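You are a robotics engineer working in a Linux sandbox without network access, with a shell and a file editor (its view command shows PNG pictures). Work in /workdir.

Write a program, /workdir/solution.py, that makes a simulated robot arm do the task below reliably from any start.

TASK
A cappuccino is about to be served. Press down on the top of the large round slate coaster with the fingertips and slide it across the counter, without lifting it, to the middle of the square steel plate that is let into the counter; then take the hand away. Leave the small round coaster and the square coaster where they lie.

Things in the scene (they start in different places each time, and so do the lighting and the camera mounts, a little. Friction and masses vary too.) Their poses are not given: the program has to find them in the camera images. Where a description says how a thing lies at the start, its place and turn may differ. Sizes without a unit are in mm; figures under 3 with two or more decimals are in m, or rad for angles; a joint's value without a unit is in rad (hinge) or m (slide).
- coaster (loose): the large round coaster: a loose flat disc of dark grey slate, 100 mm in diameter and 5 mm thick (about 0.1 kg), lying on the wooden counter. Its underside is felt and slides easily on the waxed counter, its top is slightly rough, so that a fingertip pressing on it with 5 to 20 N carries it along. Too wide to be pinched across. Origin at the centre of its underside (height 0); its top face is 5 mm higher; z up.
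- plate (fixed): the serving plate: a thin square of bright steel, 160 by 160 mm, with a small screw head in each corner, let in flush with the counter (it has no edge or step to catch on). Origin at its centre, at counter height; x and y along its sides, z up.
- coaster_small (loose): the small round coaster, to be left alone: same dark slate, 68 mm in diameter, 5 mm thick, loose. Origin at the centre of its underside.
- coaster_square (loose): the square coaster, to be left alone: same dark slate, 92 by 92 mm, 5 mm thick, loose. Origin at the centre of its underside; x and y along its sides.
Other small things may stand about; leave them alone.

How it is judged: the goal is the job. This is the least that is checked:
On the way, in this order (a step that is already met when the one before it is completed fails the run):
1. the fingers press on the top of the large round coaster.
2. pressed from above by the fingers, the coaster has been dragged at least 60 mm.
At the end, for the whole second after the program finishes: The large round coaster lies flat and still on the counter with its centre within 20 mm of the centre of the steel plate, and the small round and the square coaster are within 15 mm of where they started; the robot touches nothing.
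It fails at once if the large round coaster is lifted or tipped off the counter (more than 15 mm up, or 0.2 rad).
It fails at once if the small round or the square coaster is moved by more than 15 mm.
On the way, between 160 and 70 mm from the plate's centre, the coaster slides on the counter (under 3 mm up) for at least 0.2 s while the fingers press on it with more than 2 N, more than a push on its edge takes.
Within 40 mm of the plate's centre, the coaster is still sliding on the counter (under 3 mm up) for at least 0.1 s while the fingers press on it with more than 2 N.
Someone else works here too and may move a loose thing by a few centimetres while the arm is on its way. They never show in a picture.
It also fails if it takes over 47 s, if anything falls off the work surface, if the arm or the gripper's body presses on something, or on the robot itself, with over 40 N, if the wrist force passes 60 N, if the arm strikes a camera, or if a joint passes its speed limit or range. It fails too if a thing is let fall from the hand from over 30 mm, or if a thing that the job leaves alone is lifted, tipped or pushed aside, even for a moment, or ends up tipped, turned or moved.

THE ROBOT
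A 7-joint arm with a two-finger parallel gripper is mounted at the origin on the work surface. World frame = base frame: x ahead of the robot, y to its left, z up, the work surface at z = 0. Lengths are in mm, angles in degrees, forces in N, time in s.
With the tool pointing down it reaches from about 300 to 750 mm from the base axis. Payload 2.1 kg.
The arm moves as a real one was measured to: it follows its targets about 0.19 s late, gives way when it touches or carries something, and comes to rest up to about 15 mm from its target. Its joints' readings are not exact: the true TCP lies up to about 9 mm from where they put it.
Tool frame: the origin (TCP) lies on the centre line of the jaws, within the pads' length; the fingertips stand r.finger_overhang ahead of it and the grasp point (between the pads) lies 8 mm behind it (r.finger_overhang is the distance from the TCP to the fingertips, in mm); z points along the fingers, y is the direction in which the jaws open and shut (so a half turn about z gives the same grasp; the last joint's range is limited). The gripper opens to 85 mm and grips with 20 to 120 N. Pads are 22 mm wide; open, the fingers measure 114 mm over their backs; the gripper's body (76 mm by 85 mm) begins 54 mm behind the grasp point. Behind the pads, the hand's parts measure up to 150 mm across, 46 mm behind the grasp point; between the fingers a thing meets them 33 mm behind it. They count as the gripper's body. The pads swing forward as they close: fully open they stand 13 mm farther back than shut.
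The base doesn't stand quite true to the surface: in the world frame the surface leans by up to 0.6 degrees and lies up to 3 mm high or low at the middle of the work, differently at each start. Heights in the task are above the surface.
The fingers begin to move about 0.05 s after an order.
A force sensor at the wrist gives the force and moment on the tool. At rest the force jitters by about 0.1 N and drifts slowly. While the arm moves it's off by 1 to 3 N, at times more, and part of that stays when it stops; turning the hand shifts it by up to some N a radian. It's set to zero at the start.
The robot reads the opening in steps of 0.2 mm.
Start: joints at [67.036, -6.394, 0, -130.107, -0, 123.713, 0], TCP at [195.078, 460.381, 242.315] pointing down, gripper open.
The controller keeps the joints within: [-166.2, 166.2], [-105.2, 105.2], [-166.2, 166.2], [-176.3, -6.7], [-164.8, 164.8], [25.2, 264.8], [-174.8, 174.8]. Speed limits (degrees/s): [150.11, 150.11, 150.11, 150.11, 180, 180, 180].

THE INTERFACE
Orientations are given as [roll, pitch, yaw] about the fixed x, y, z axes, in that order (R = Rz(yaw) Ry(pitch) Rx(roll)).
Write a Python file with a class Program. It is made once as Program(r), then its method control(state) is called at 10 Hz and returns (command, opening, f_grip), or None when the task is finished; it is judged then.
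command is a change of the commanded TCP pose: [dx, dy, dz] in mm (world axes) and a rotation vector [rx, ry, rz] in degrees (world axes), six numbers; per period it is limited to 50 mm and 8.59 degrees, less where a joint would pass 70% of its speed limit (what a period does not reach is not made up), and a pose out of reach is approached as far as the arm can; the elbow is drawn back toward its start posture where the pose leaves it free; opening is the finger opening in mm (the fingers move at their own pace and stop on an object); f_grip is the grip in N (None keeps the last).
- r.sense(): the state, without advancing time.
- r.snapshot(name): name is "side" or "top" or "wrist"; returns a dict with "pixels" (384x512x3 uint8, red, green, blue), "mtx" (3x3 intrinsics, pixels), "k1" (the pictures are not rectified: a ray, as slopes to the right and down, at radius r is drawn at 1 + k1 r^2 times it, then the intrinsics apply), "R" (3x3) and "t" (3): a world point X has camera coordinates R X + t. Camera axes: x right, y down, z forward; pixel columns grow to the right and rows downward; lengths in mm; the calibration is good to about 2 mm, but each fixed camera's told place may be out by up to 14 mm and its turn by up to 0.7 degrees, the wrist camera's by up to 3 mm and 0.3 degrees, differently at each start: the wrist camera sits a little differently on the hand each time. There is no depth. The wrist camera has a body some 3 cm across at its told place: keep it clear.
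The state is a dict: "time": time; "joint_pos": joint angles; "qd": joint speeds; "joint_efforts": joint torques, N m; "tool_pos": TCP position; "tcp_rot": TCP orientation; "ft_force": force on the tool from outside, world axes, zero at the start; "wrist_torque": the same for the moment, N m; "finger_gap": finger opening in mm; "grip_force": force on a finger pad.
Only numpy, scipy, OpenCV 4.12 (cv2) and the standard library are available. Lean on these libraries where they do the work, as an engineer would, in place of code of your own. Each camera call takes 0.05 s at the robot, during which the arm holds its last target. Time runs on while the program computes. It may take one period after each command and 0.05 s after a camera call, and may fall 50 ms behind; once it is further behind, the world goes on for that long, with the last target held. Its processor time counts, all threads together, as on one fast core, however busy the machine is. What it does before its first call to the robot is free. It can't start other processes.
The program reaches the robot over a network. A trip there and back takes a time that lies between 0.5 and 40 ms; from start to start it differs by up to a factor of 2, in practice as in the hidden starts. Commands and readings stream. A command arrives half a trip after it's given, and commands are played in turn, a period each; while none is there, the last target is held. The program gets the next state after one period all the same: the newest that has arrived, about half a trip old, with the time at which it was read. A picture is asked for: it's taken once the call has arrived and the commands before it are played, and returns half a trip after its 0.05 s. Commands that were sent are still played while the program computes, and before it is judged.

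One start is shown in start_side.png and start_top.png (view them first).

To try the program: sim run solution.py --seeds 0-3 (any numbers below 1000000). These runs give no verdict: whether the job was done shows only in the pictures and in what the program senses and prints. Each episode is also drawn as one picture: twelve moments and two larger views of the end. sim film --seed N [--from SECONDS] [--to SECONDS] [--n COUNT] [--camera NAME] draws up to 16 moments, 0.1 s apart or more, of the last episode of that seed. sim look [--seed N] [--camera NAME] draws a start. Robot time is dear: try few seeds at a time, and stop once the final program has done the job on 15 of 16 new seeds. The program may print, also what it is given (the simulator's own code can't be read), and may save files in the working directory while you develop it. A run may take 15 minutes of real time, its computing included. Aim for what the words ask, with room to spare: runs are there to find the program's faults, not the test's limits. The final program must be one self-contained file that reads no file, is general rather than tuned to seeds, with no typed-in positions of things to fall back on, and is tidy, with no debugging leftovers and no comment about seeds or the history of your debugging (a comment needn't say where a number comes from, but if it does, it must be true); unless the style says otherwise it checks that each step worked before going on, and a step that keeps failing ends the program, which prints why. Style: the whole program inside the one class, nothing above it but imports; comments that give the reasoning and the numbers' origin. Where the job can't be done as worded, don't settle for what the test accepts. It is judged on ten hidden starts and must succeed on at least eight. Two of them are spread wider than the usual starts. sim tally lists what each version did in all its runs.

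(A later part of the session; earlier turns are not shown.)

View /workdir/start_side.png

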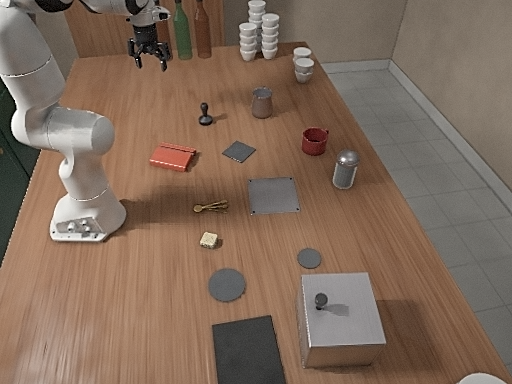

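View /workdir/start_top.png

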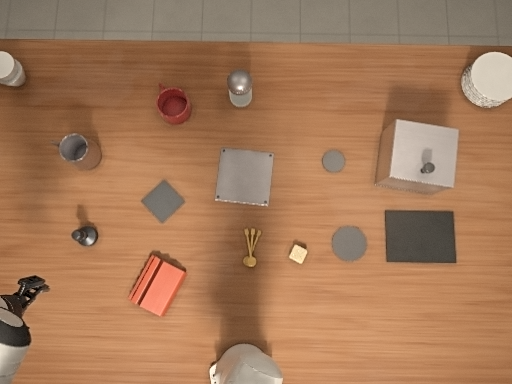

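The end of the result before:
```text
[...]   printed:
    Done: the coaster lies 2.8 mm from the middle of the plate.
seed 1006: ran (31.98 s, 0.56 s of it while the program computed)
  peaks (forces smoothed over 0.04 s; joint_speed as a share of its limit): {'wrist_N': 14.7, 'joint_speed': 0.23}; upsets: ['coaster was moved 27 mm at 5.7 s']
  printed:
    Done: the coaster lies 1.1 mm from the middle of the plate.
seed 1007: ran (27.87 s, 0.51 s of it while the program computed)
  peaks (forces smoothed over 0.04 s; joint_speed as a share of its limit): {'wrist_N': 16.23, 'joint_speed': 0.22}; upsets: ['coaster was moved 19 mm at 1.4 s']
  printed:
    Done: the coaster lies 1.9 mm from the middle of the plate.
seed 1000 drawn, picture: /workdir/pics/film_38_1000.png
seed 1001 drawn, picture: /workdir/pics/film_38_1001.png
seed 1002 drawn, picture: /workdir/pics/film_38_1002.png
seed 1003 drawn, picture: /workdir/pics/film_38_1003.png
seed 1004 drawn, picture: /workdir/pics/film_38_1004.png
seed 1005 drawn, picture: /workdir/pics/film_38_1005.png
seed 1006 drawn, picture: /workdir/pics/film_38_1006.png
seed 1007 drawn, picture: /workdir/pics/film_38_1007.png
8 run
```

```bash
cd /workdir; cat > cmp.py <<'E'
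import sys,subprocess,glob,cv2,numpy as np
rows=[]
for s in range(int(sys.argv[1]),int(sys.argv[2])+1):
    a=cv2.imread(subprocess.check_output(f'sim look --seed {s} --camera top',shell=True,text=True).split()[-1])
    f=cv2.imread(sorted(glob.glob(f'pics/film_*_{s}.png'))[-1])
    w,b=(cv2.resize(x,(512,384),interpolation=cv2.INTER_AREA) for x in (f[675:,:600],f[675:,600:]))
    d=np.clip(cv2.absdiff(cv2.GaussianBlur(a,(0,0),1),cv2.GaussianBlur(b,(0,0),1)).astype(int)*4,0,255).astype('u1')
    r=np.hstack([x[60:310] for x in (a,b,d)]+[w[30:280,80:432]]);cv2.putText(r,str(s),(5,240),0,.7,(0,255,255),2);rows.append(r)
cv2.imwrite('m.png',np.vstack(rows))
E
python3 cmp.py 1000 1007
```

View /workdir/m.png

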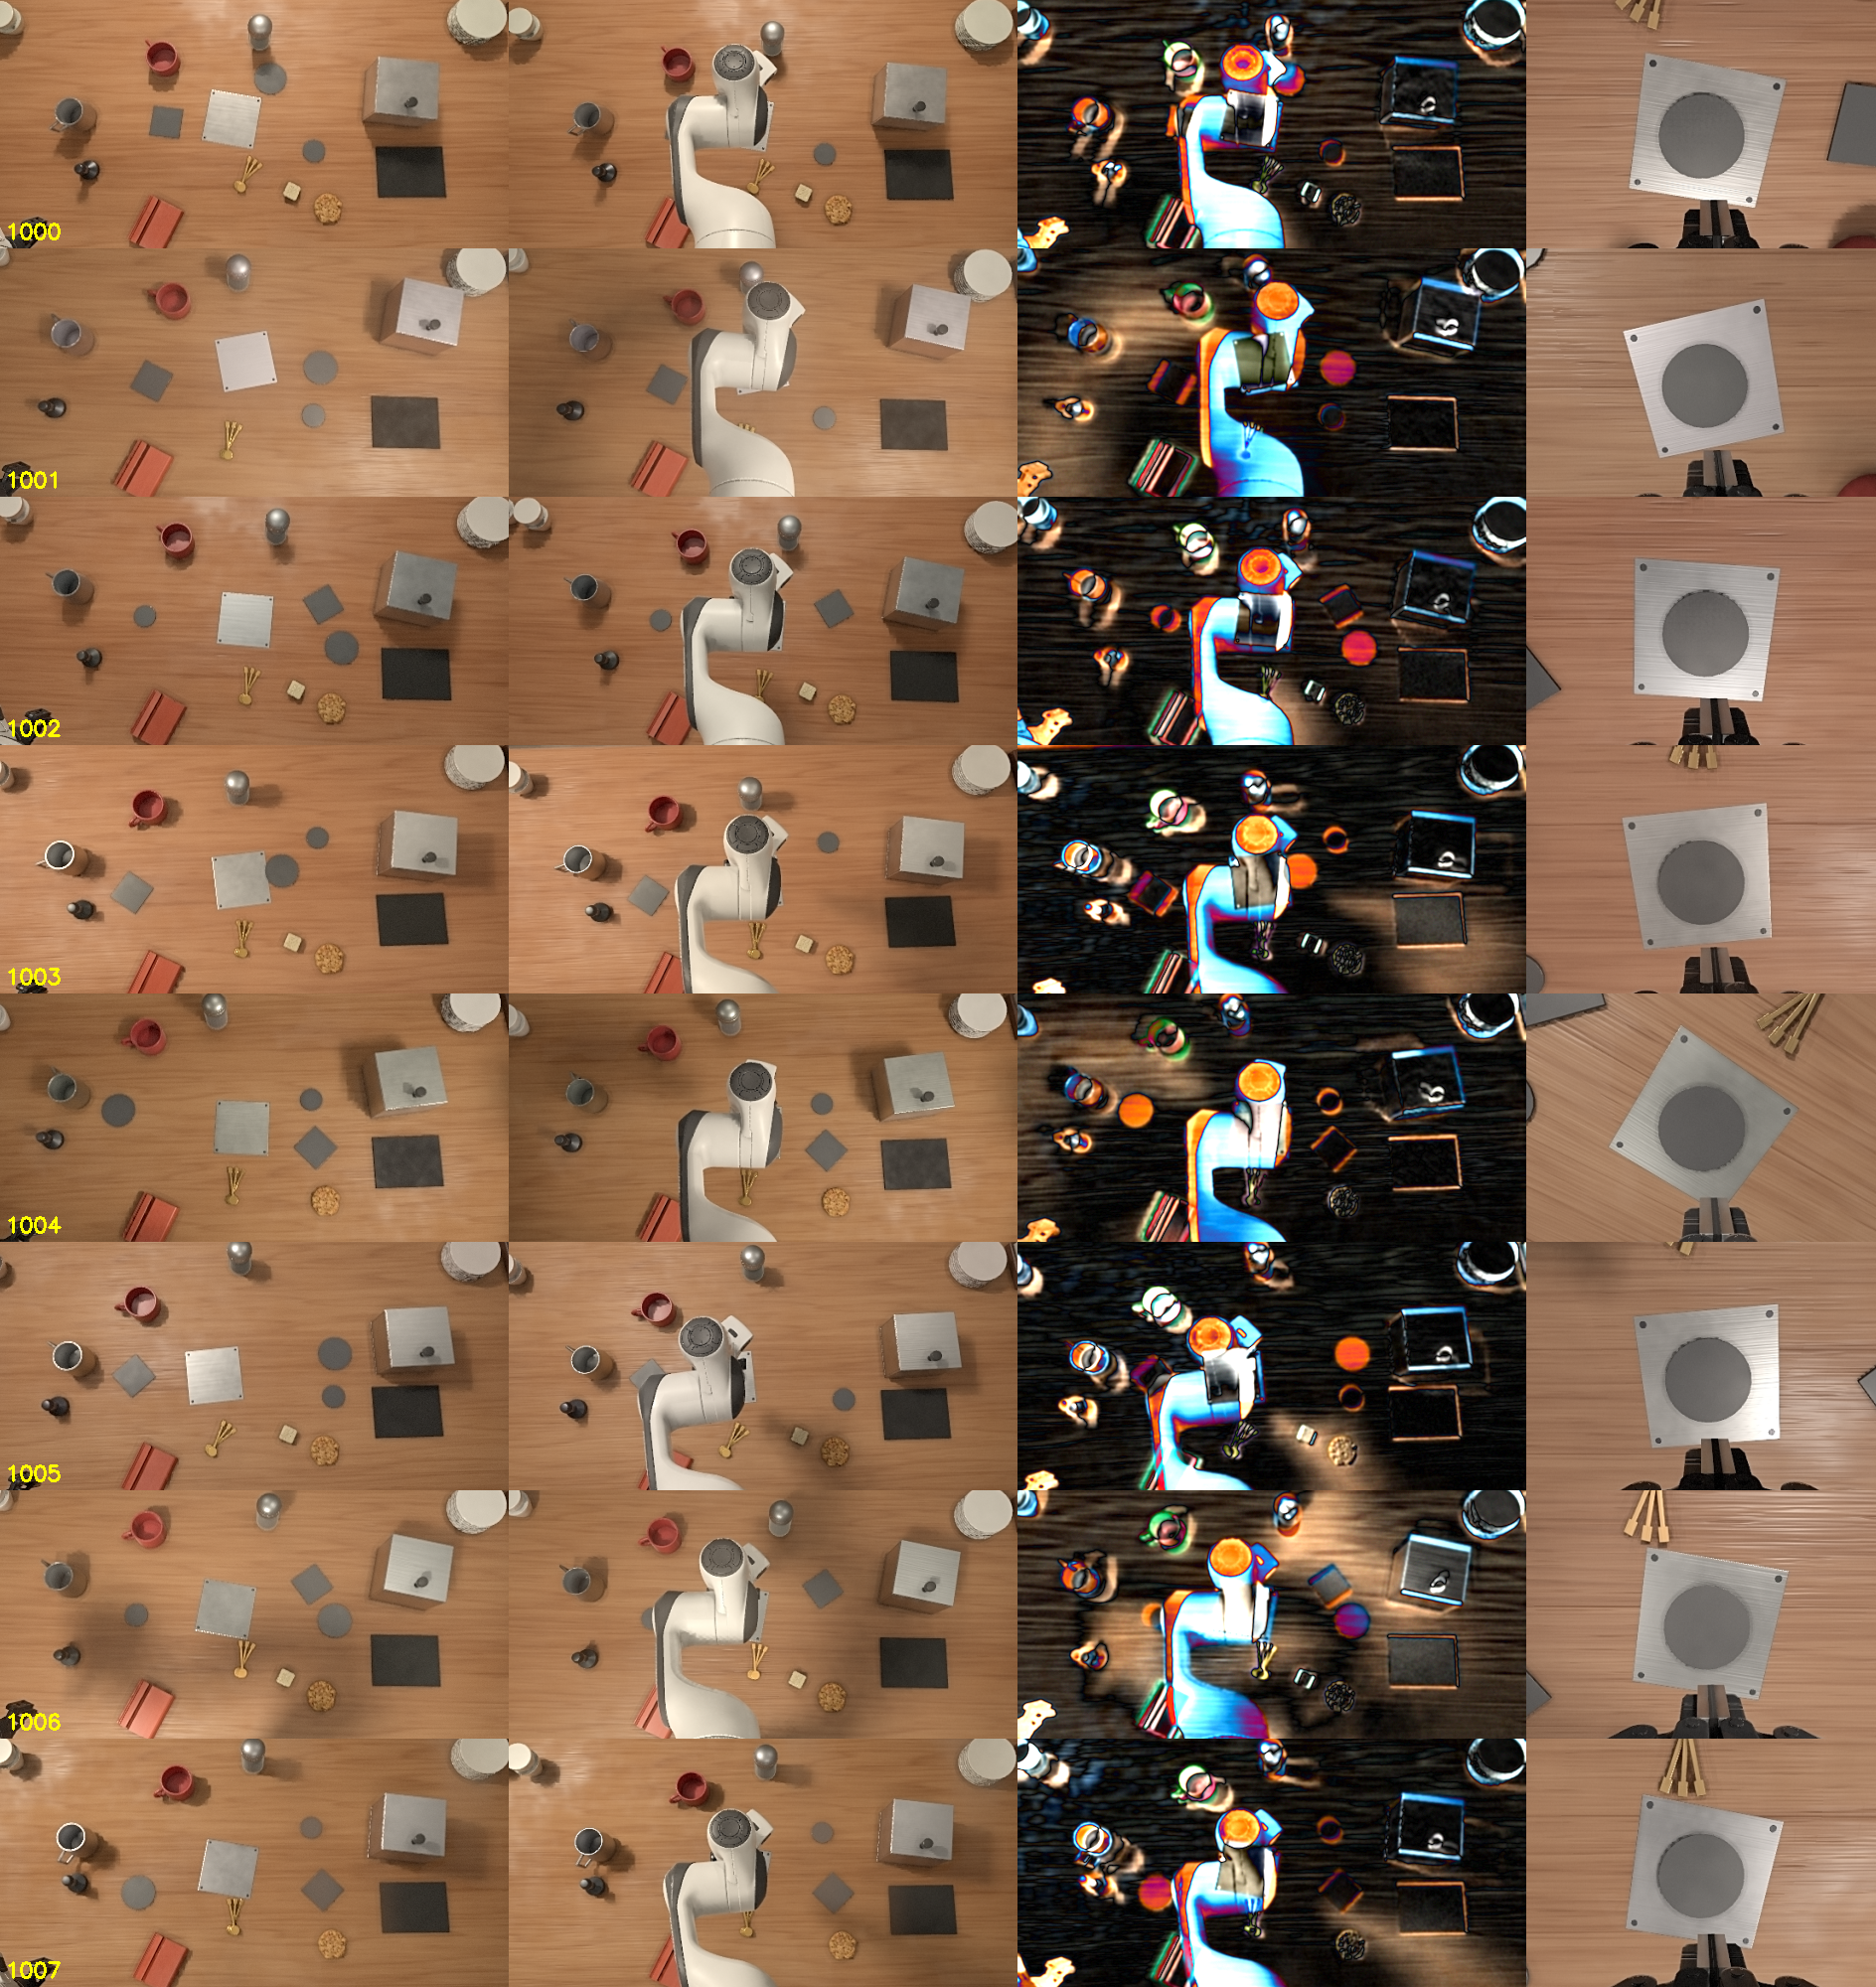

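```bash
cd /workdir; cat > cmp.py <<'E'
import sys,glob,cv2,numpy as np
rows=[]
for s in range(int(sys.argv[1]),int(sys.argv[2])+1):
    f=cv2.imread(sorted(glob.glob(f'pics/film_*_{s}.png'))[-1])
    a,b=f[:225,:300],f[450:675,900:]
    d=np.clip(cv2.absdiff(a,b).astype(int)*4,0,255).astype('u1')
    r=np.hstack([cv2.resize(x[40:215,60:260],None,fx=2.2,fy=2.2,interpolation=cv2.INTER_CUBIC) for x in (a,d)]);cv2.putText(r,str(s),(5,370),0,.7,(0,255,255),2);rows.append(r)
cv2.imwrite('m.png',np.vstack([np.hstack(rows[i:i+2]) for i in range(0,len(rows),2)]))
E
python3 cmp.py 1000 1007; sim film --seed 1003 --from 2 --to 15 --n 12 --camera wrist
```

View /workdir/m.png

```text
picture: /workdir/pics/part_0_1003.png
```

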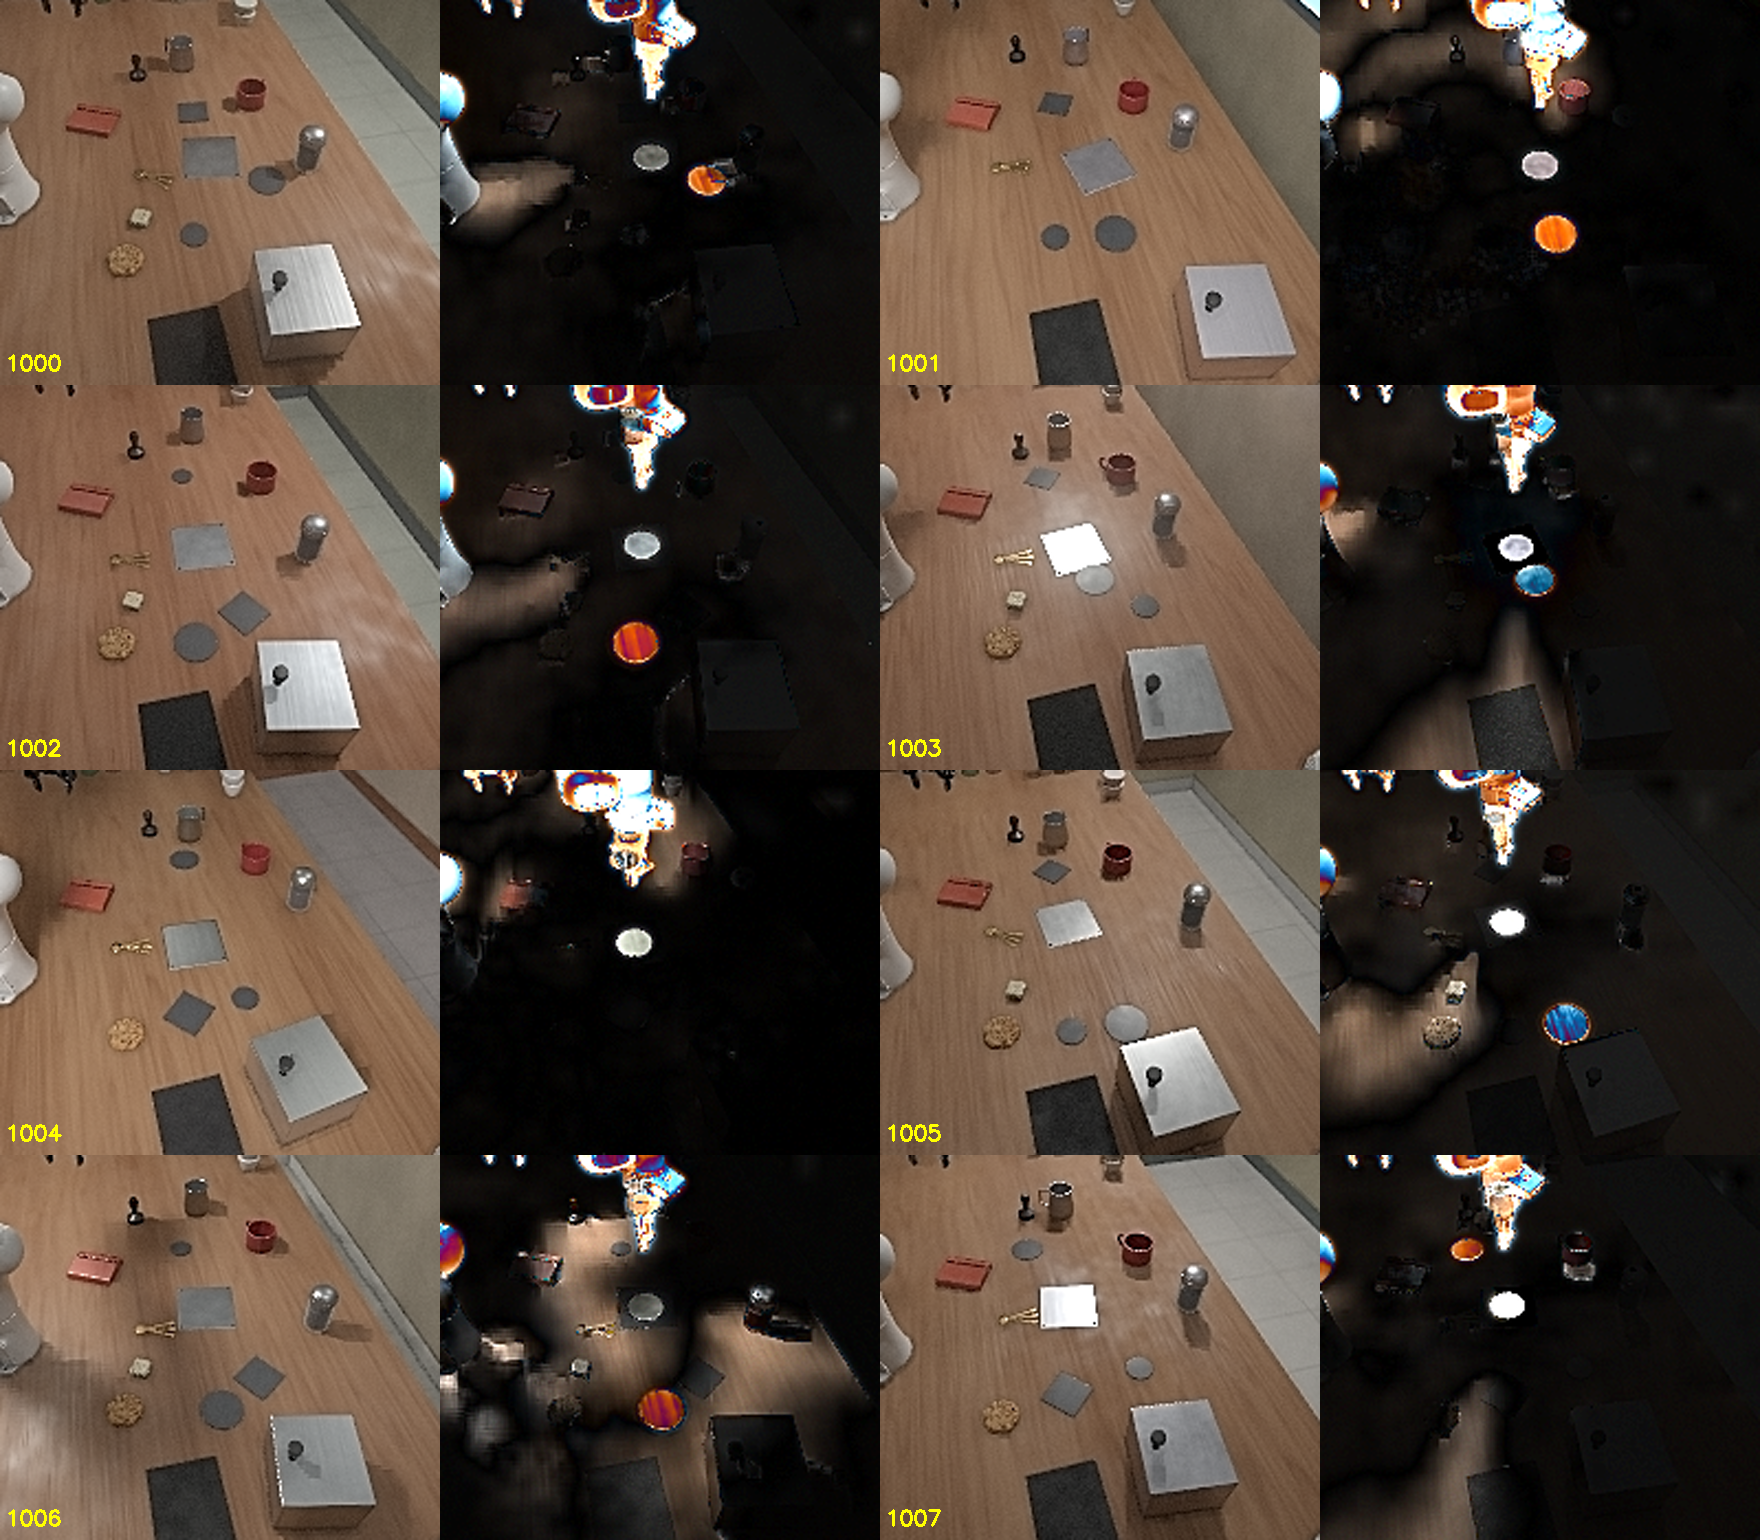

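View /workdir/pics/part_0_1003.png

```bash
cd /workdir; cat > lk.py <<'E'
import subprocess,cv2,numpy as np
im=[]
for s in range(2000,2048):
    a=cv2.imread(subprocess.check_output(f'sim look --seed {s} --camera top',shell=True,text=True).split()[-1])[70:300,60:450].copy()
    cv2.putText(a,str(s),(5,220),0,.6,(0,255,255),2);im.append(cv2.resize(a,None,fx=.82,fy=.82,interpolation=cv2.INTER_AREA))
cv2.imwrite('m2.png',np.vstack([np.hstack(im[i:i+6]) for i in range(0,48,6)]))
E
python3 lk.py
```

View /workdir/m2.png

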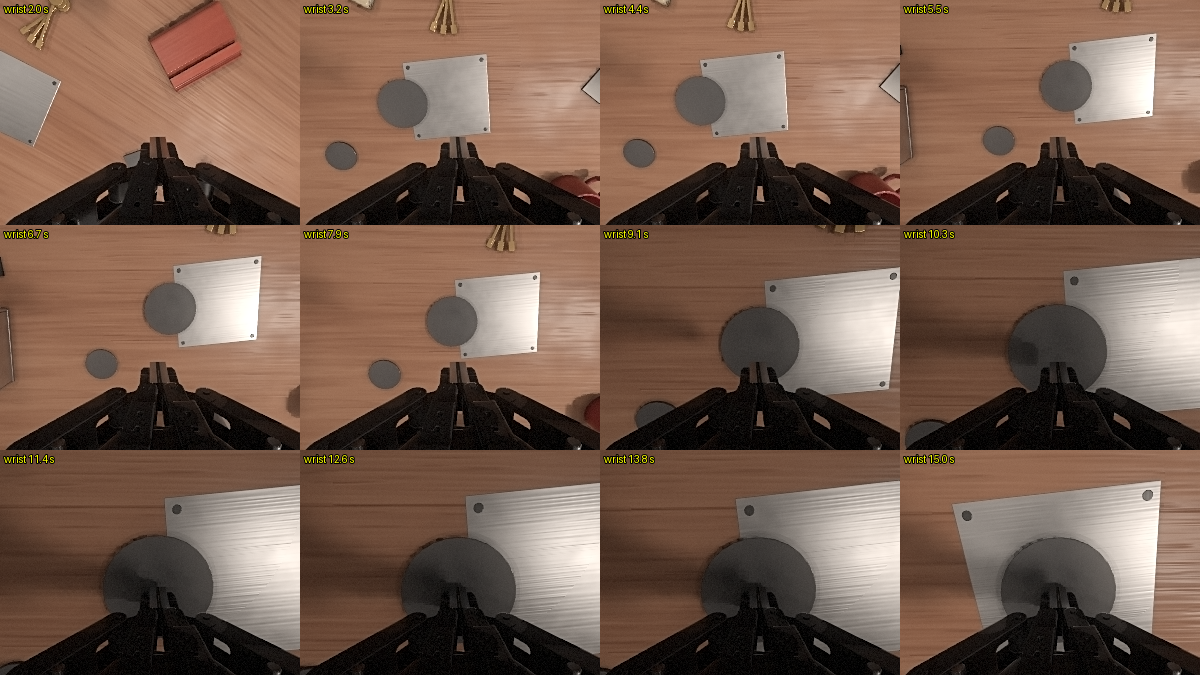

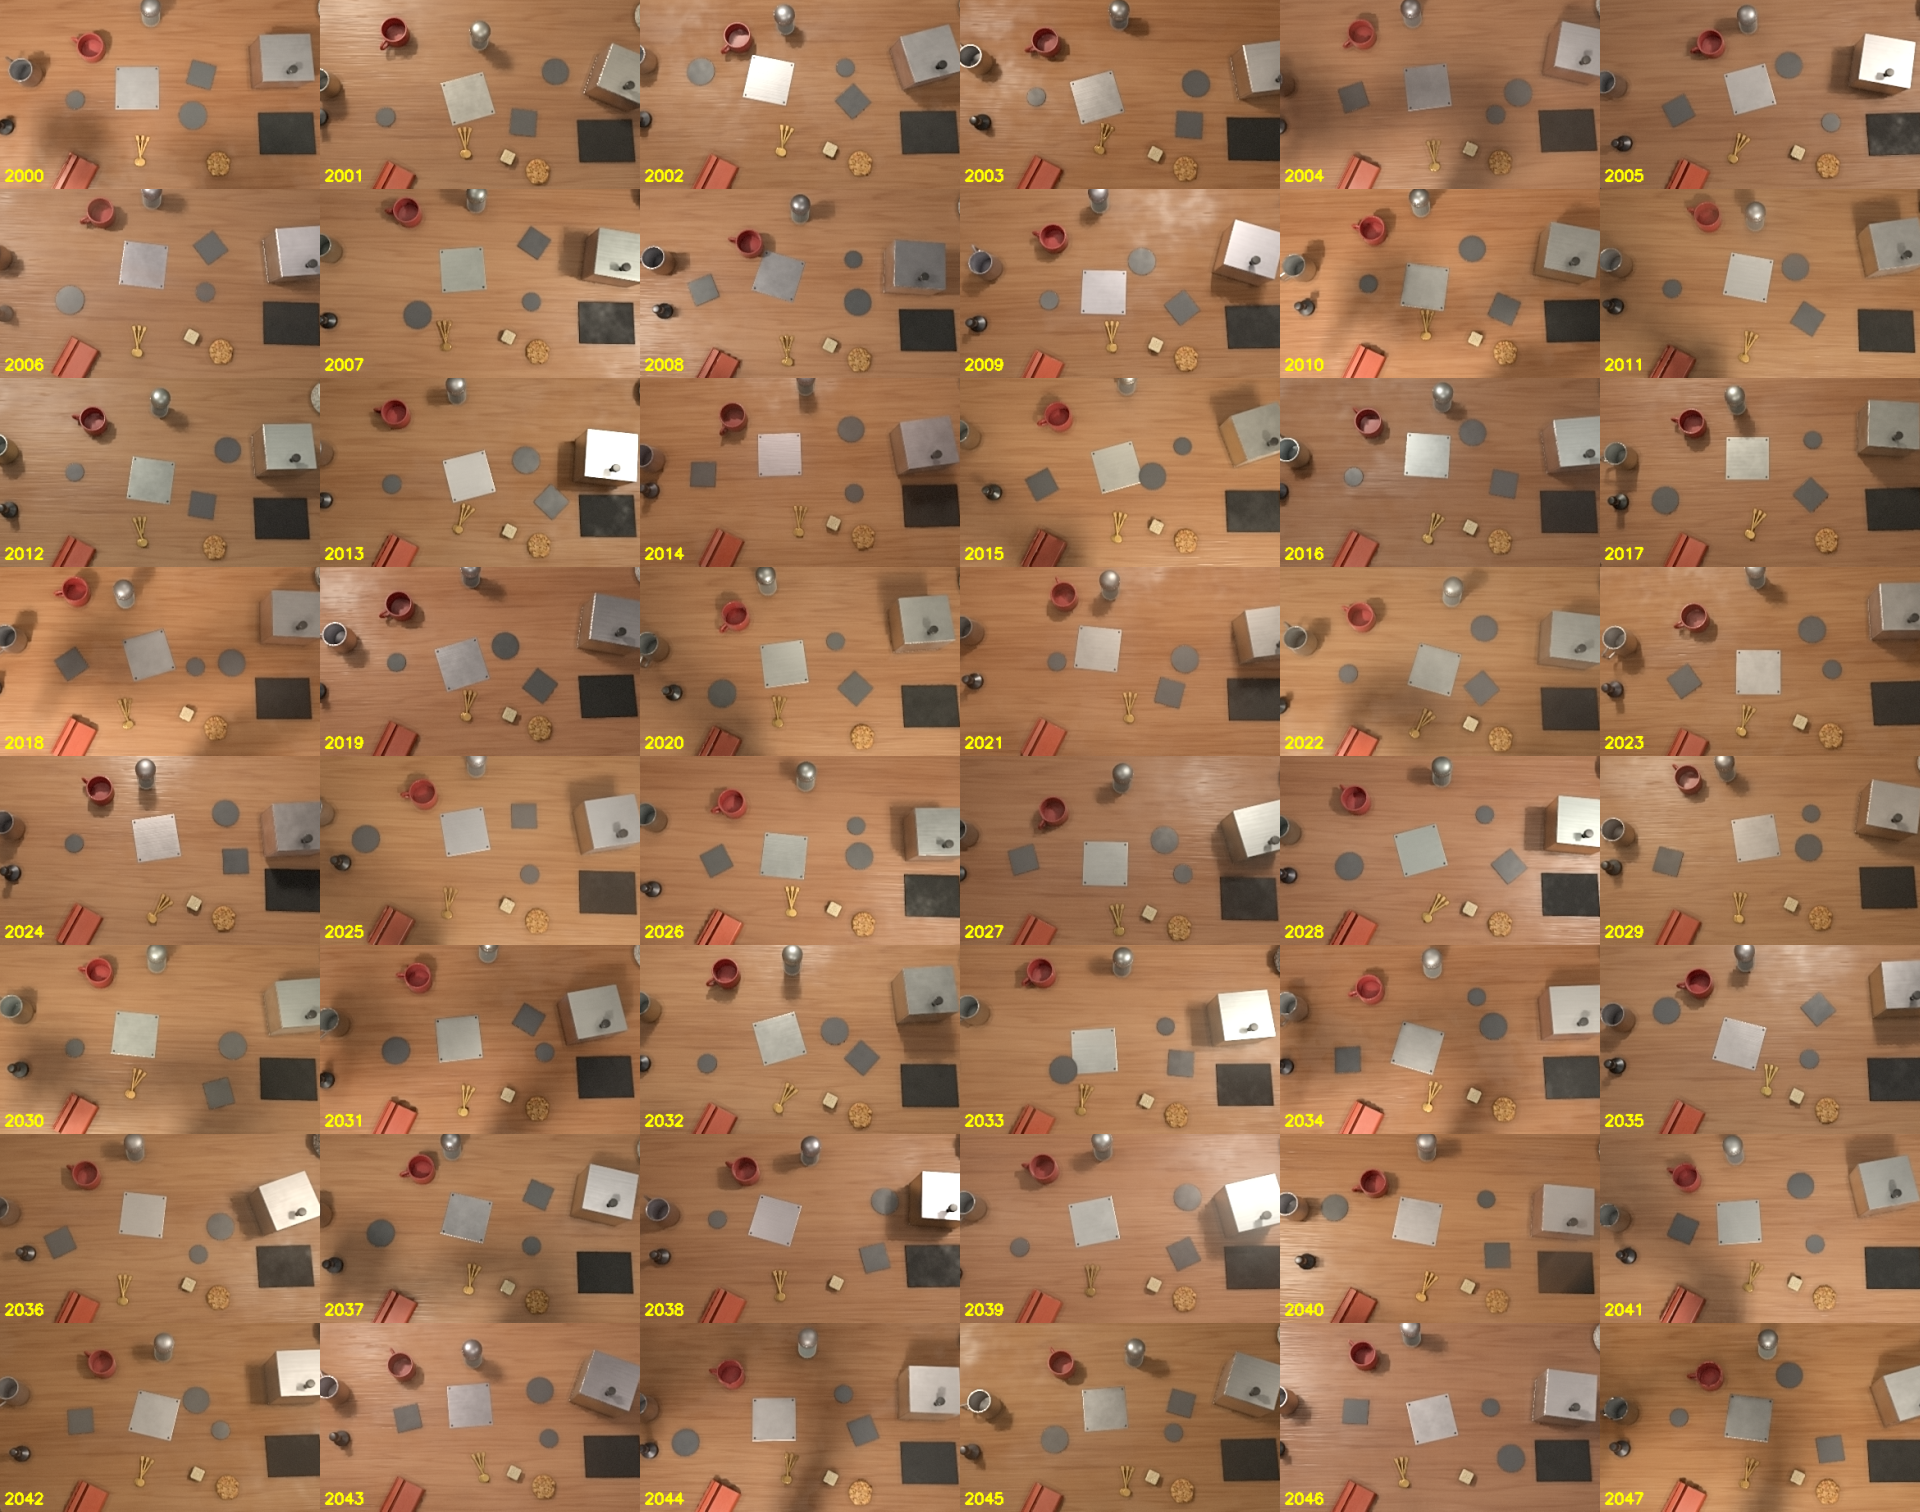

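```bash
cd /workdir; sim run solution.py --seeds 2007,2016,2018,2033,2035,2038,2039,2040; sed -i 's/for s in range(int(sys.argv\[1\]),int(sys.argv\[2\])+1)/for s in sys.argv[1:]/' cmp.py; python3 cmp.py 2007 2016 2018 2033 2035 2038 2039 2040
```

View /workdir/m.png

```text
seed 2007: ran (23.82 s, 0.51 s of it while the program computed)
  peaks (forces smoothed over 0.04 s; joint_speed as a share of its limit): {'wrist_N': 13.79, 'joint_speed': 0.21}; upsets: ['coaster was moved 34 mm at 1.8 s']
  printed:
    Done: the coaster lies 2.2 mm from the middle of the plate.
seed 2016: ran (27.27 s, 0.51 s of it while the program computed)
  peaks (forces smoothed over 0.04 s; joint_speed as a share of its limit): {'wrist_N': 15.41, 'joint_speed': 0.21}; upsets: ['coaster was moved 34 mm at 7.6 s']
  printed:
    The coaster is not under the fingers; looking again from above.
    Done: the coaster lies 0.6 mm from the middle of the plate.
seed 2018: ran (28.94 s, 0.58 s of it while the program computed)
  peaks (forces smoothed over 0.04 s; joint_speed as a share of its limit): {'wrist_N': 13.56, 'joint_speed': 0.21}; upsets: ['coaster was moved 25 mm at 5.6 s']
  printed:
    Done: the coaster lies 4.5 mm from the middle of the plate.
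seed 2033: ran (22.4 s, 0.59 s of it while the program computed)
  peaks (forces smoothed over 0.04 s; joint_speed as a share of its limit): {'wrist_N': 16.54, 'joint_speed': 0.23}; upsets: ['coaster was moved 18 mm at 1.8 s']
  printed:
    Done: the coaster lies 4.1 mm from the middle of the plate.
seed 2035: ran (27.84 s, 0.53 s of it while the program computed)
  peaks (forces smoothed over 0.04 s; joint_speed as a share of its limit): {'wrist_N': 15.04, 'joint_speed': 0.38}; upsets: ['coaster was moved 20 mm at 5.3 s']
  printed:
    Done: the coaster lies 4.1 mm from the middle of the plate.
seed 2038: ran (29.05 s, 0.54 s of it while the program computed)
  peaks (forces smoothed over 0.04 s; joint_speed as a share of its limit): {'wrist_N': 14.42, 'joint_speed': 0.29}; upsets: ['coaster was moved 34 mm at 5.8 s']
  printed:
    Done: the coaster lies 3.6 mm from the middle of the plate.
seed 2039: ran (28.79 s, 0.51 s of it while the program computed)
  peaks (forces smoothed over 0.04 s; joint_speed as a share of its limit): {'wrist_N': 15.41, 'joint_speed': 0.34}
  printed:
    Done: the coaster lies 2.8 mm from the middle of the plate.
seed 2040: ran (28.87 s, 0.49 s of it while the program computed)
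  peaks (forces smoothed over 0.04 s; joint_speed as a share of its limit): {'wrist_N': 14.62, 'joint_speed': 0.26}
  printed:
    Done: the coaster lies 4.2 mm from the middle of the plate.
seed 2007 drawn, picture: /workdir/pics/film_46_2007.png
seed 2016 drawn, picture: /workdir/pics/film_46_2016.png
seed 2018 drawn, picture: /workdir/pics/film_46_2018.png
seed 2033 drawn, picture: /workdir/pics/film_46_2033.png
seed 2035 drawn, picture: /workdir/pics/film_46_2035.png
seed 2038 drawn, picture: /workdir/pics/film_46_2038.png
seed 2039 drawn, picture: /workdir/pics/film_46_2039.png
seed 2040 drawn, picture: /workdir/pics/film_46_2040.png
8 run
```

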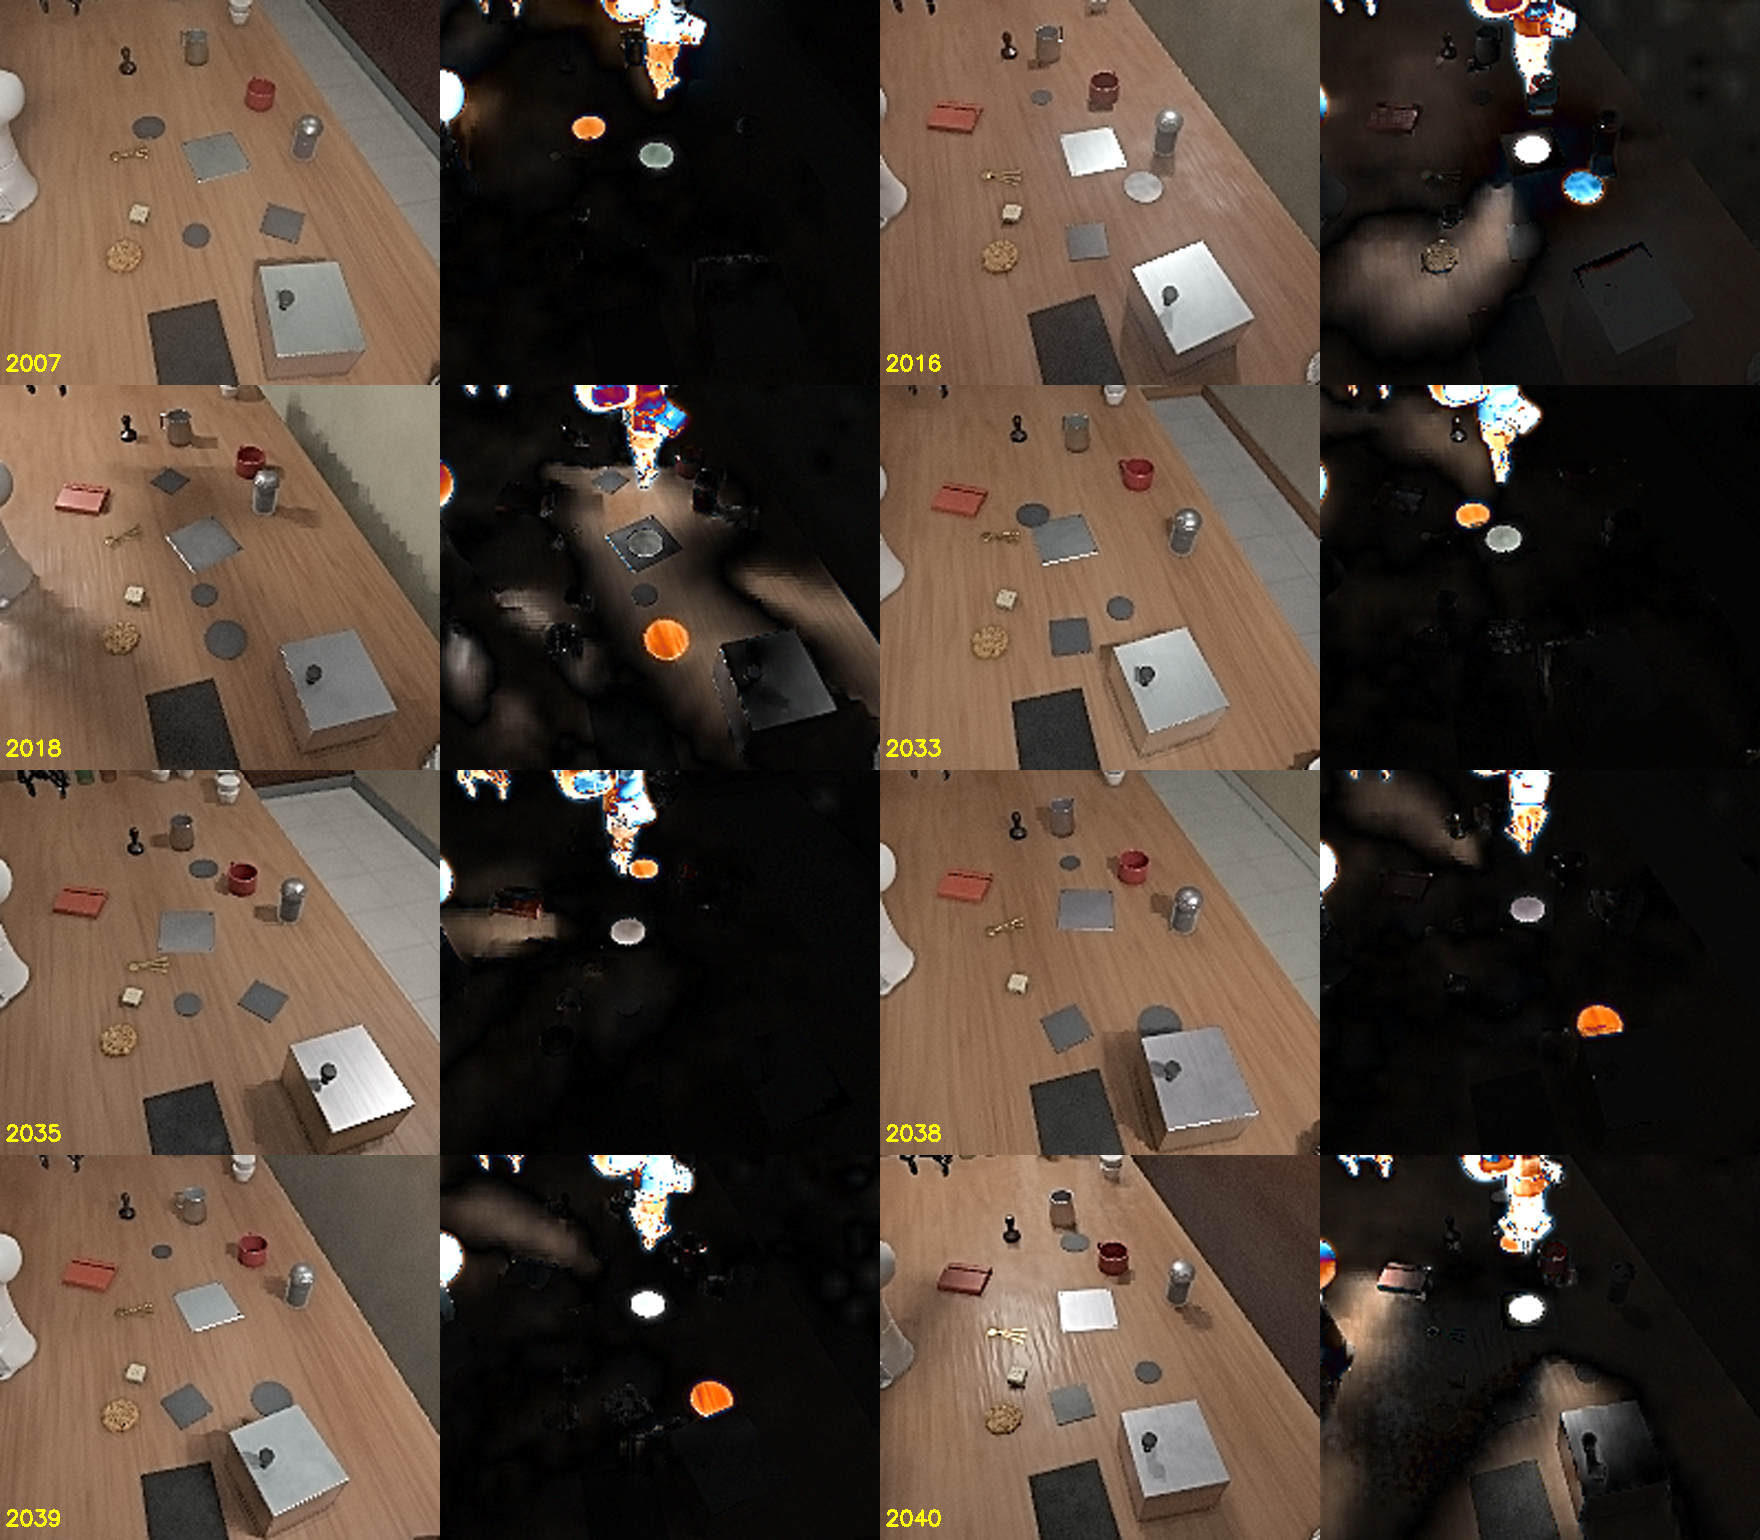

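```bash
cd /workdir; rm -rf d w probe.py probe2.py per.py o.py t1.py dev.py wrap.txt cmp.py lk.py out.txt m.png m2.png __pycache__; sim tally; grep -n -i -E "seed|debug|open\(|pickle" solution.py; sed -n 1,250p solution.py; ls
```

```text
version 1, probe.py: 19 runs, on seeds 0-18; peak wrist force 0 N, highest fall 0 mm, largest shift of a thing to be left alone 0 mm
version 2, probe2.py: 1 runs, on seeds 12; peak wrist force 14 N, highest fall 0 mm, largest shift of a thing to be left alone 0 mm
version 3, dev.py: 4 runs, on seeds 4,6,11,13; peak wrist force 15 N, highest fall 0 mm, largest shift of a thing to be left alone 0 mm
version 4, dev.py: 4 runs, on seeds 0,10,14,18; peak wrist force 15 N, highest fall 0 mm, largest shift of a thing to be left alone 0 mm
version 5, dev.py: 2 runs, on seeds 1,8; peak wrist force 16 N, highest fall 0 mm, largest shift of a thing to be left alone 0 mm
version 6, solution.py as it stands: 16 runs, on seeds 1000-1007,2007,2016,2018,2033,2035,2038-2040; peak wrist force 16 N, highest fall 0 mm, largest shift of a thing to be left alone 0 mm
import cv2
import numpy as np
from scipy import ndimage, sparse
from scipy.optimize import least_squares
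from scipy.sparse.csgraph import dijkstra
from scipy.spatial.transform import Rotation


class Program:
    """Slides the large round coaster to the middle of the steel plate.

    The fixed cameras tell which thing is which and where the clutter stands.
    The wrist camera then measures the plate and the coaster in the arm's own
    frame, so that the errors of the joint readings largely cancel. The shut
    fingers press on the coaster's middle and drag it around whatever lies in
    the way, a leg at a time, with a look after each leg.

    The job is written as generators that yield once per control period. A step
    that keeps failing raises RuntimeError, which ends the job with its reason.
    Units: mm, N, s; the hand's yaw is in degrees. The pose of a flat thing is
    (x, y, turn in rad).
    """

    # From the task: (is it round, half its width, height of its top face).
    SHAPES = {"plate": (False, 80.0, 0.0), "coaster": (True, 50.0, 5.0),
              "square": (False, 46.0, 5.0), "small": (True, 34.0, 5.0)}
    NEIGHBOURS = ("square", "small")

    # The map of the counter covers all that the arm reaches in front of it,
    # in cells a little larger than a pixel of the top camera (3 mm).
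    CELL = 4.0
    ORIGIN = np.array([160.0, -700.0])
    CELLS = (180, 350)

    # Outline of the shut hand in the wrist picture, with a margin, in pixels
    # from the fingertips; read off a picture.
    HAND_OUTLINE = np.array([[-400, 190], [-105, 28], [-48, 28], [-48, -18], [48, -18],
                             [48, 28], [105, 28], [400, 170], [400, 400], [-400, 400]])

    PERIOD = 0.1
    TRAVEL_Z = 225.0    # TCP height: clears the clutter, and the wrist camera sees the whole plate
    HOVER = 28.0        # fingertips over the coaster at the last look; well above the arm's resting error
    PRESS = 11.0        # stays within the task's 5 to 20 N with the sensor 3 N out
    STIFFNESS = 0.7     # N/mm, measured by pressing the fingers on the coaster
    SWERVE = 12.0       # measured: how far the press bends the arm outward once its joints move
    SLIDE_SPEED = 55.0  # mm/s; slow enough for the position trim to keep the hand on its path
    LEG = 150.0         # longest drag between two looks
    GOOD_FIT = 0.6      # share of an outline's visible points that must lie on an edge
    LAST_START = 40.5   # no drag begins later, so that the hand is away within the 47 s

    def __init__(self, r):
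        cv2.setNumThreads(1)
        self.r = r
        self.grid = self.ORIGIN + self.CELL * np.moveaxis(np.indices(self.CELLS), 0, -1)
        self.poses = {}            # the flat things, by name
        self.side_offsets = {}     # what to add to the side camera's reading of each neighbour
        self.heights = None        # height of the clutter in each cell of the map
        self.level = 0.0           # height of the counter as the joint readings have it
        self.state = None
        self.target = None         # where the TCP should be
        self.yaw = None
        self.sent = None           # commanded x, y, z and yaw: the sum of all commands
        self.trim = np.zeros(2)    # added to the target's x and y, against the arm's give
        self.history = []          # (time, target x, target y)
        self.force_zero = np.zeros(3)
        self.job = self.run()

    # ---------------------------------------------------------------- the job

    def control(self, state):
        self.state = state
        if self.sent is None:
            self.target, self.yaw = np.array(state["tool_pos"], float), float(state["tcp_rot"][2])
            self.sent = np.r_[self.target, self.yaw]
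        if next(self.job, "finished") == "finished":
            return None
        self.history.append((self.r.sense()["time"], *self.target[:2]))
        wanted = np.r_[self.target[:2] + self.trim, self.target[2], self.yaw]
        step, self.sent = wanted - self.sent, wanted
        # The fingers stay firmly shut, to make one small, stiff tip.
        return np.r_[step[:3], 0.0, 0.0, step[3]], 0.0, 60.0

    def run(self):
        try:
            self.survey()
            yield from self.measure_plate()
            for _ in range(3):
                yield from self.put_fingers_on()
                yield from self.drag()
                yield from self.take_hand_away()
                miss = self.measure_miss()
                if miss < 10.0:  # half of what the task allows
                    print(f"Done: the coaster lies {miss:.1f} mm from the middle of the plate.")
                    return
                print(f"The coaster is still {miss:.0f} mm from the middle of the plate.")
                if self.state["time"] > self.LAST_START - 8.0:  # getting back on takes about 8 s
                    break
            raise RuntimeError("the coaster could not be brought to the middle of the plate")
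        except RuntimeError as reason:
            print(f"Stopped: {reason}.")
            yield from self.take_hand_away()

    def measure_plate(self):
        """Look at the plate from above and move the whole map into the arm's frame."""
        before = self.poses["plate"].copy()
        for yaw in (0.0, 45.0, -45.0):  # another yaw moves the camera out of a glare
            yield from self.move(np.r_[before[:2], self.TRAVEL_Z], yaw)
            view = self.wrist_view()
            pose, quality, growth = self.locate(view, "plate", before)
            if quality >= self.GOOD_FIT:
                break
        else:
            raise RuntimeError("the wrist camera does not find the plate")
        # The plate's known size gives its distance: it looks larger if the counter is nearer.
        camera = -view["R"].T @ view["t"]
        scale = self.SHAPES["plate"][1] / (self.SHAPES["plate"][1] + growth)
        self.level += camera[2] * (1 - scale)
        shift = camera[:2] + scale * (pose[:2] - camera[:2]) - before[:2]
        for name in self.poses:
            self.poses[name][:2] += shift
        for name in self.side_offsets:
            self.side_offsets[name] += shift
        self.heights = ndimage.shift(self.heights, shift / self.CELL, order=0)

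    def put_fingers_on(self):
        """Press on the coaster's middle. It may get moved meanwhile, so look at every stage."""
        for _ in range(5):
            aim = self.poses["coaster"][:2].copy()
            yield from self.move(np.r_[aim, self.TRAVEL_Z], self.choose_yaw(self.plan()))
            if not self.look() or self.strayed(aim) > 15.0:
                continue  # the yaw was chosen for another place
            aim = self.poses["coaster"][:2].copy()
            top = self.level + self.SHAPES["coaster"][2] + self.r.finger_overhang
            yield from self.move(np.r_[aim, top + self.HOVER])
            if self.look() and self.strayed(aim) < 12.0:
                self.target[:2] = self.poses["coaster"][:2]
                pressed = yield from self.touch(top)
                # A press far from the middle would let the coaster swing round the fingers.
                if pressed and self.look(pressing=True) and self.strayed(self.tcp()) < 20.0:
                    return
            print("The coaster is not under the fingers; looking again from above.")
            yield from self.take_hand_away()
            if self.state["time"] > self.LAST_START - 8.0:
                break
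        raise RuntimeError("the fingers could not be put on the coaster")

    def touch(self, expected_z):
        """Creep down to contact and build up the press. False if nothing was met."""
        self.force_zero = np.array(self.state["ft_force"])
        steady = 0
        for _ in range(60):
            yield from self.tick(press=True)
            # The knock of first contact lasts one period; the press has to last three.
            steady = steady + 1 if abs(self.force()[2] - self.PRESS) < 2.5 else 0
            if steady == 3:
                return True
            if self.state["tool_pos"][2] < expected_z - 20.0:
                break
        return False

    def drag(self):
        """Drag leg by leg until the coaster is centred. Returns early if the fingers lose it."""
        unseen = 0
        for leg in range(9):
            if self.strayed(self.poses["plate"][:2]) < 5.0 or self.state["time"] > self.LAST_START:
                return
            offset = self.poses["coaster"][:2] - self.tcp()
            if np.linalg.norm(offset) > 30.0:
                print("The fingers have slipped on the coaster.")
                return
            path = self.plan()
            self.check_way(path)
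            # Where the gap is narrow, half the speed gives the trim time to hold the line.
            speeds = np.where(np.minimum(*self.gaps(path)) < 25.0, 0.5, 1.0) * self.SLIDE_SPEED
            yield from self.slide(path - offset, speeds, self.SWERVE if leg == 0 else 0.0)
            self.poses["coaster"][:2] = self.tcp() + offset
            unseen = 0 if self.look(pressing=True) else unseen + 1
            if unseen == 2:
                print("The coaster is not to be seen under the fingers.")
                return

    def take_hand_away(self):
        """Unload first, then rise straight up."""
        if self.state["tool_pos"][2] > self.TRAVEL_Z - 30.0:
            return
        # The pressed arm is bent like a spring. Its sideways pull is let off along with
        # the press, or it would flick the coaster away as the friction under it fades.
        here = np.array(self.state["tool_pos"])
        if self.target[2] < here[2]:
            start, trim = self.target.copy(), self.trim.copy()
            for share in np.linspace(0, 1, 7)[1:]:
                self.target = start + share * (here + [0, 0, 3.0] - start)
                self.trim = trim * (1 - share)
                yield
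        # Unguarded, since this is also the way out of a collision.
        yield from self.sweep(np.r_[here[:2], self.TRAVEL_Z], self.yaw, guarded=False)
        for _ in range(6):  # the arm's lag
            yield

    def measure_miss(self):
        """Distance from the coaster to the plate's middle, both taken from one picture."""
        for view in (self.wrist_view(), self.r.snapshot("side")):
            plate, plate_quality, _ = self.locate(view, "plate", self.poses["plate"])
            shift = plate - self.poses["plate"]
            coaster, quality, _ = self.locate(view, "coaster", self.poses["coaster"] + shift)
            if min(plate_quality, quality) >= self.GOOD_FIT:
                self.poses["coaster"] = coaster - shift
                return self.strayed(self.poses["plate"][:2])
        raise RuntimeError("the hand is away, but no camera can confirm where the coaster lies")

    def strayed(self, xy):
        return float(np.linalg.norm(self.poses["coaster"][:2] - xy))

    # ---------------------------------------------------------------- motion

    def tcp(self):
        return np.array(self.state["tool_pos"][:2])

    def force(self):
        return np.array(self.state["ft_force"]) - self.force_zero

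    def tick(self, press=False, guarded=True):
        """One control period, with feedback on the place and, if asked, on the press."""
        if guarded and np.linalg.norm(self.force()) > 28.0:  # well short of the task's 40 N
            raise RuntimeError("the hand has run into something")
        if self.history:
            # The arm was measured to stand where its targets of 0.2 to 0.4 s ago were. What
            # is left is its give, which is integrated away; at speed the lag would swamp it.
            past = np.array(self.history[-12:])
            rows = np.searchsorted(past[:, 0], self.state["time"] - np.array([0.17, 0.27, 0.37])) - 1
            due = past[np.maximum(rows, 0), 1:]
            if np.linalg.norm(due[0] - due[2]) < 15.0:
                error = np.clip(due.mean(0) - self.tcp(), -8.0, 8.0)
                self.trim = np.clip(self.trim + 0.2 * error, -35.0, 35.0)
        if press:
            # A fifth of the error per period is little enough for the arm's lag. The limit
            # makes the free hand creep down at 18 mm/s, so that it lands softly.
            self.target[2] += np.clip(0.2 * (self.force()[2] - self.PRESS) / self.STIFFNESS, -1.8, 1.8)
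        yield

    def settle(self, press=False):
        """Wait out the arm's lag, then at most a second more for it to arrive."""
        for count in range(14):
            yield from self.tick(press)
            arrived = np.linalg.norm(self.tcp() - self.target[:2]) < (2.5 if press else 4.0)
            if count >= 3 and arrived and np.abs(self.state["qd"]).max() < 3.0:
                return

    def move(self, goal, yaw=None):
        yield from self.sweep(goal, self.yaw if yaw is None else yaw)
pics
solution.py
start_side.png
start_top.png
```

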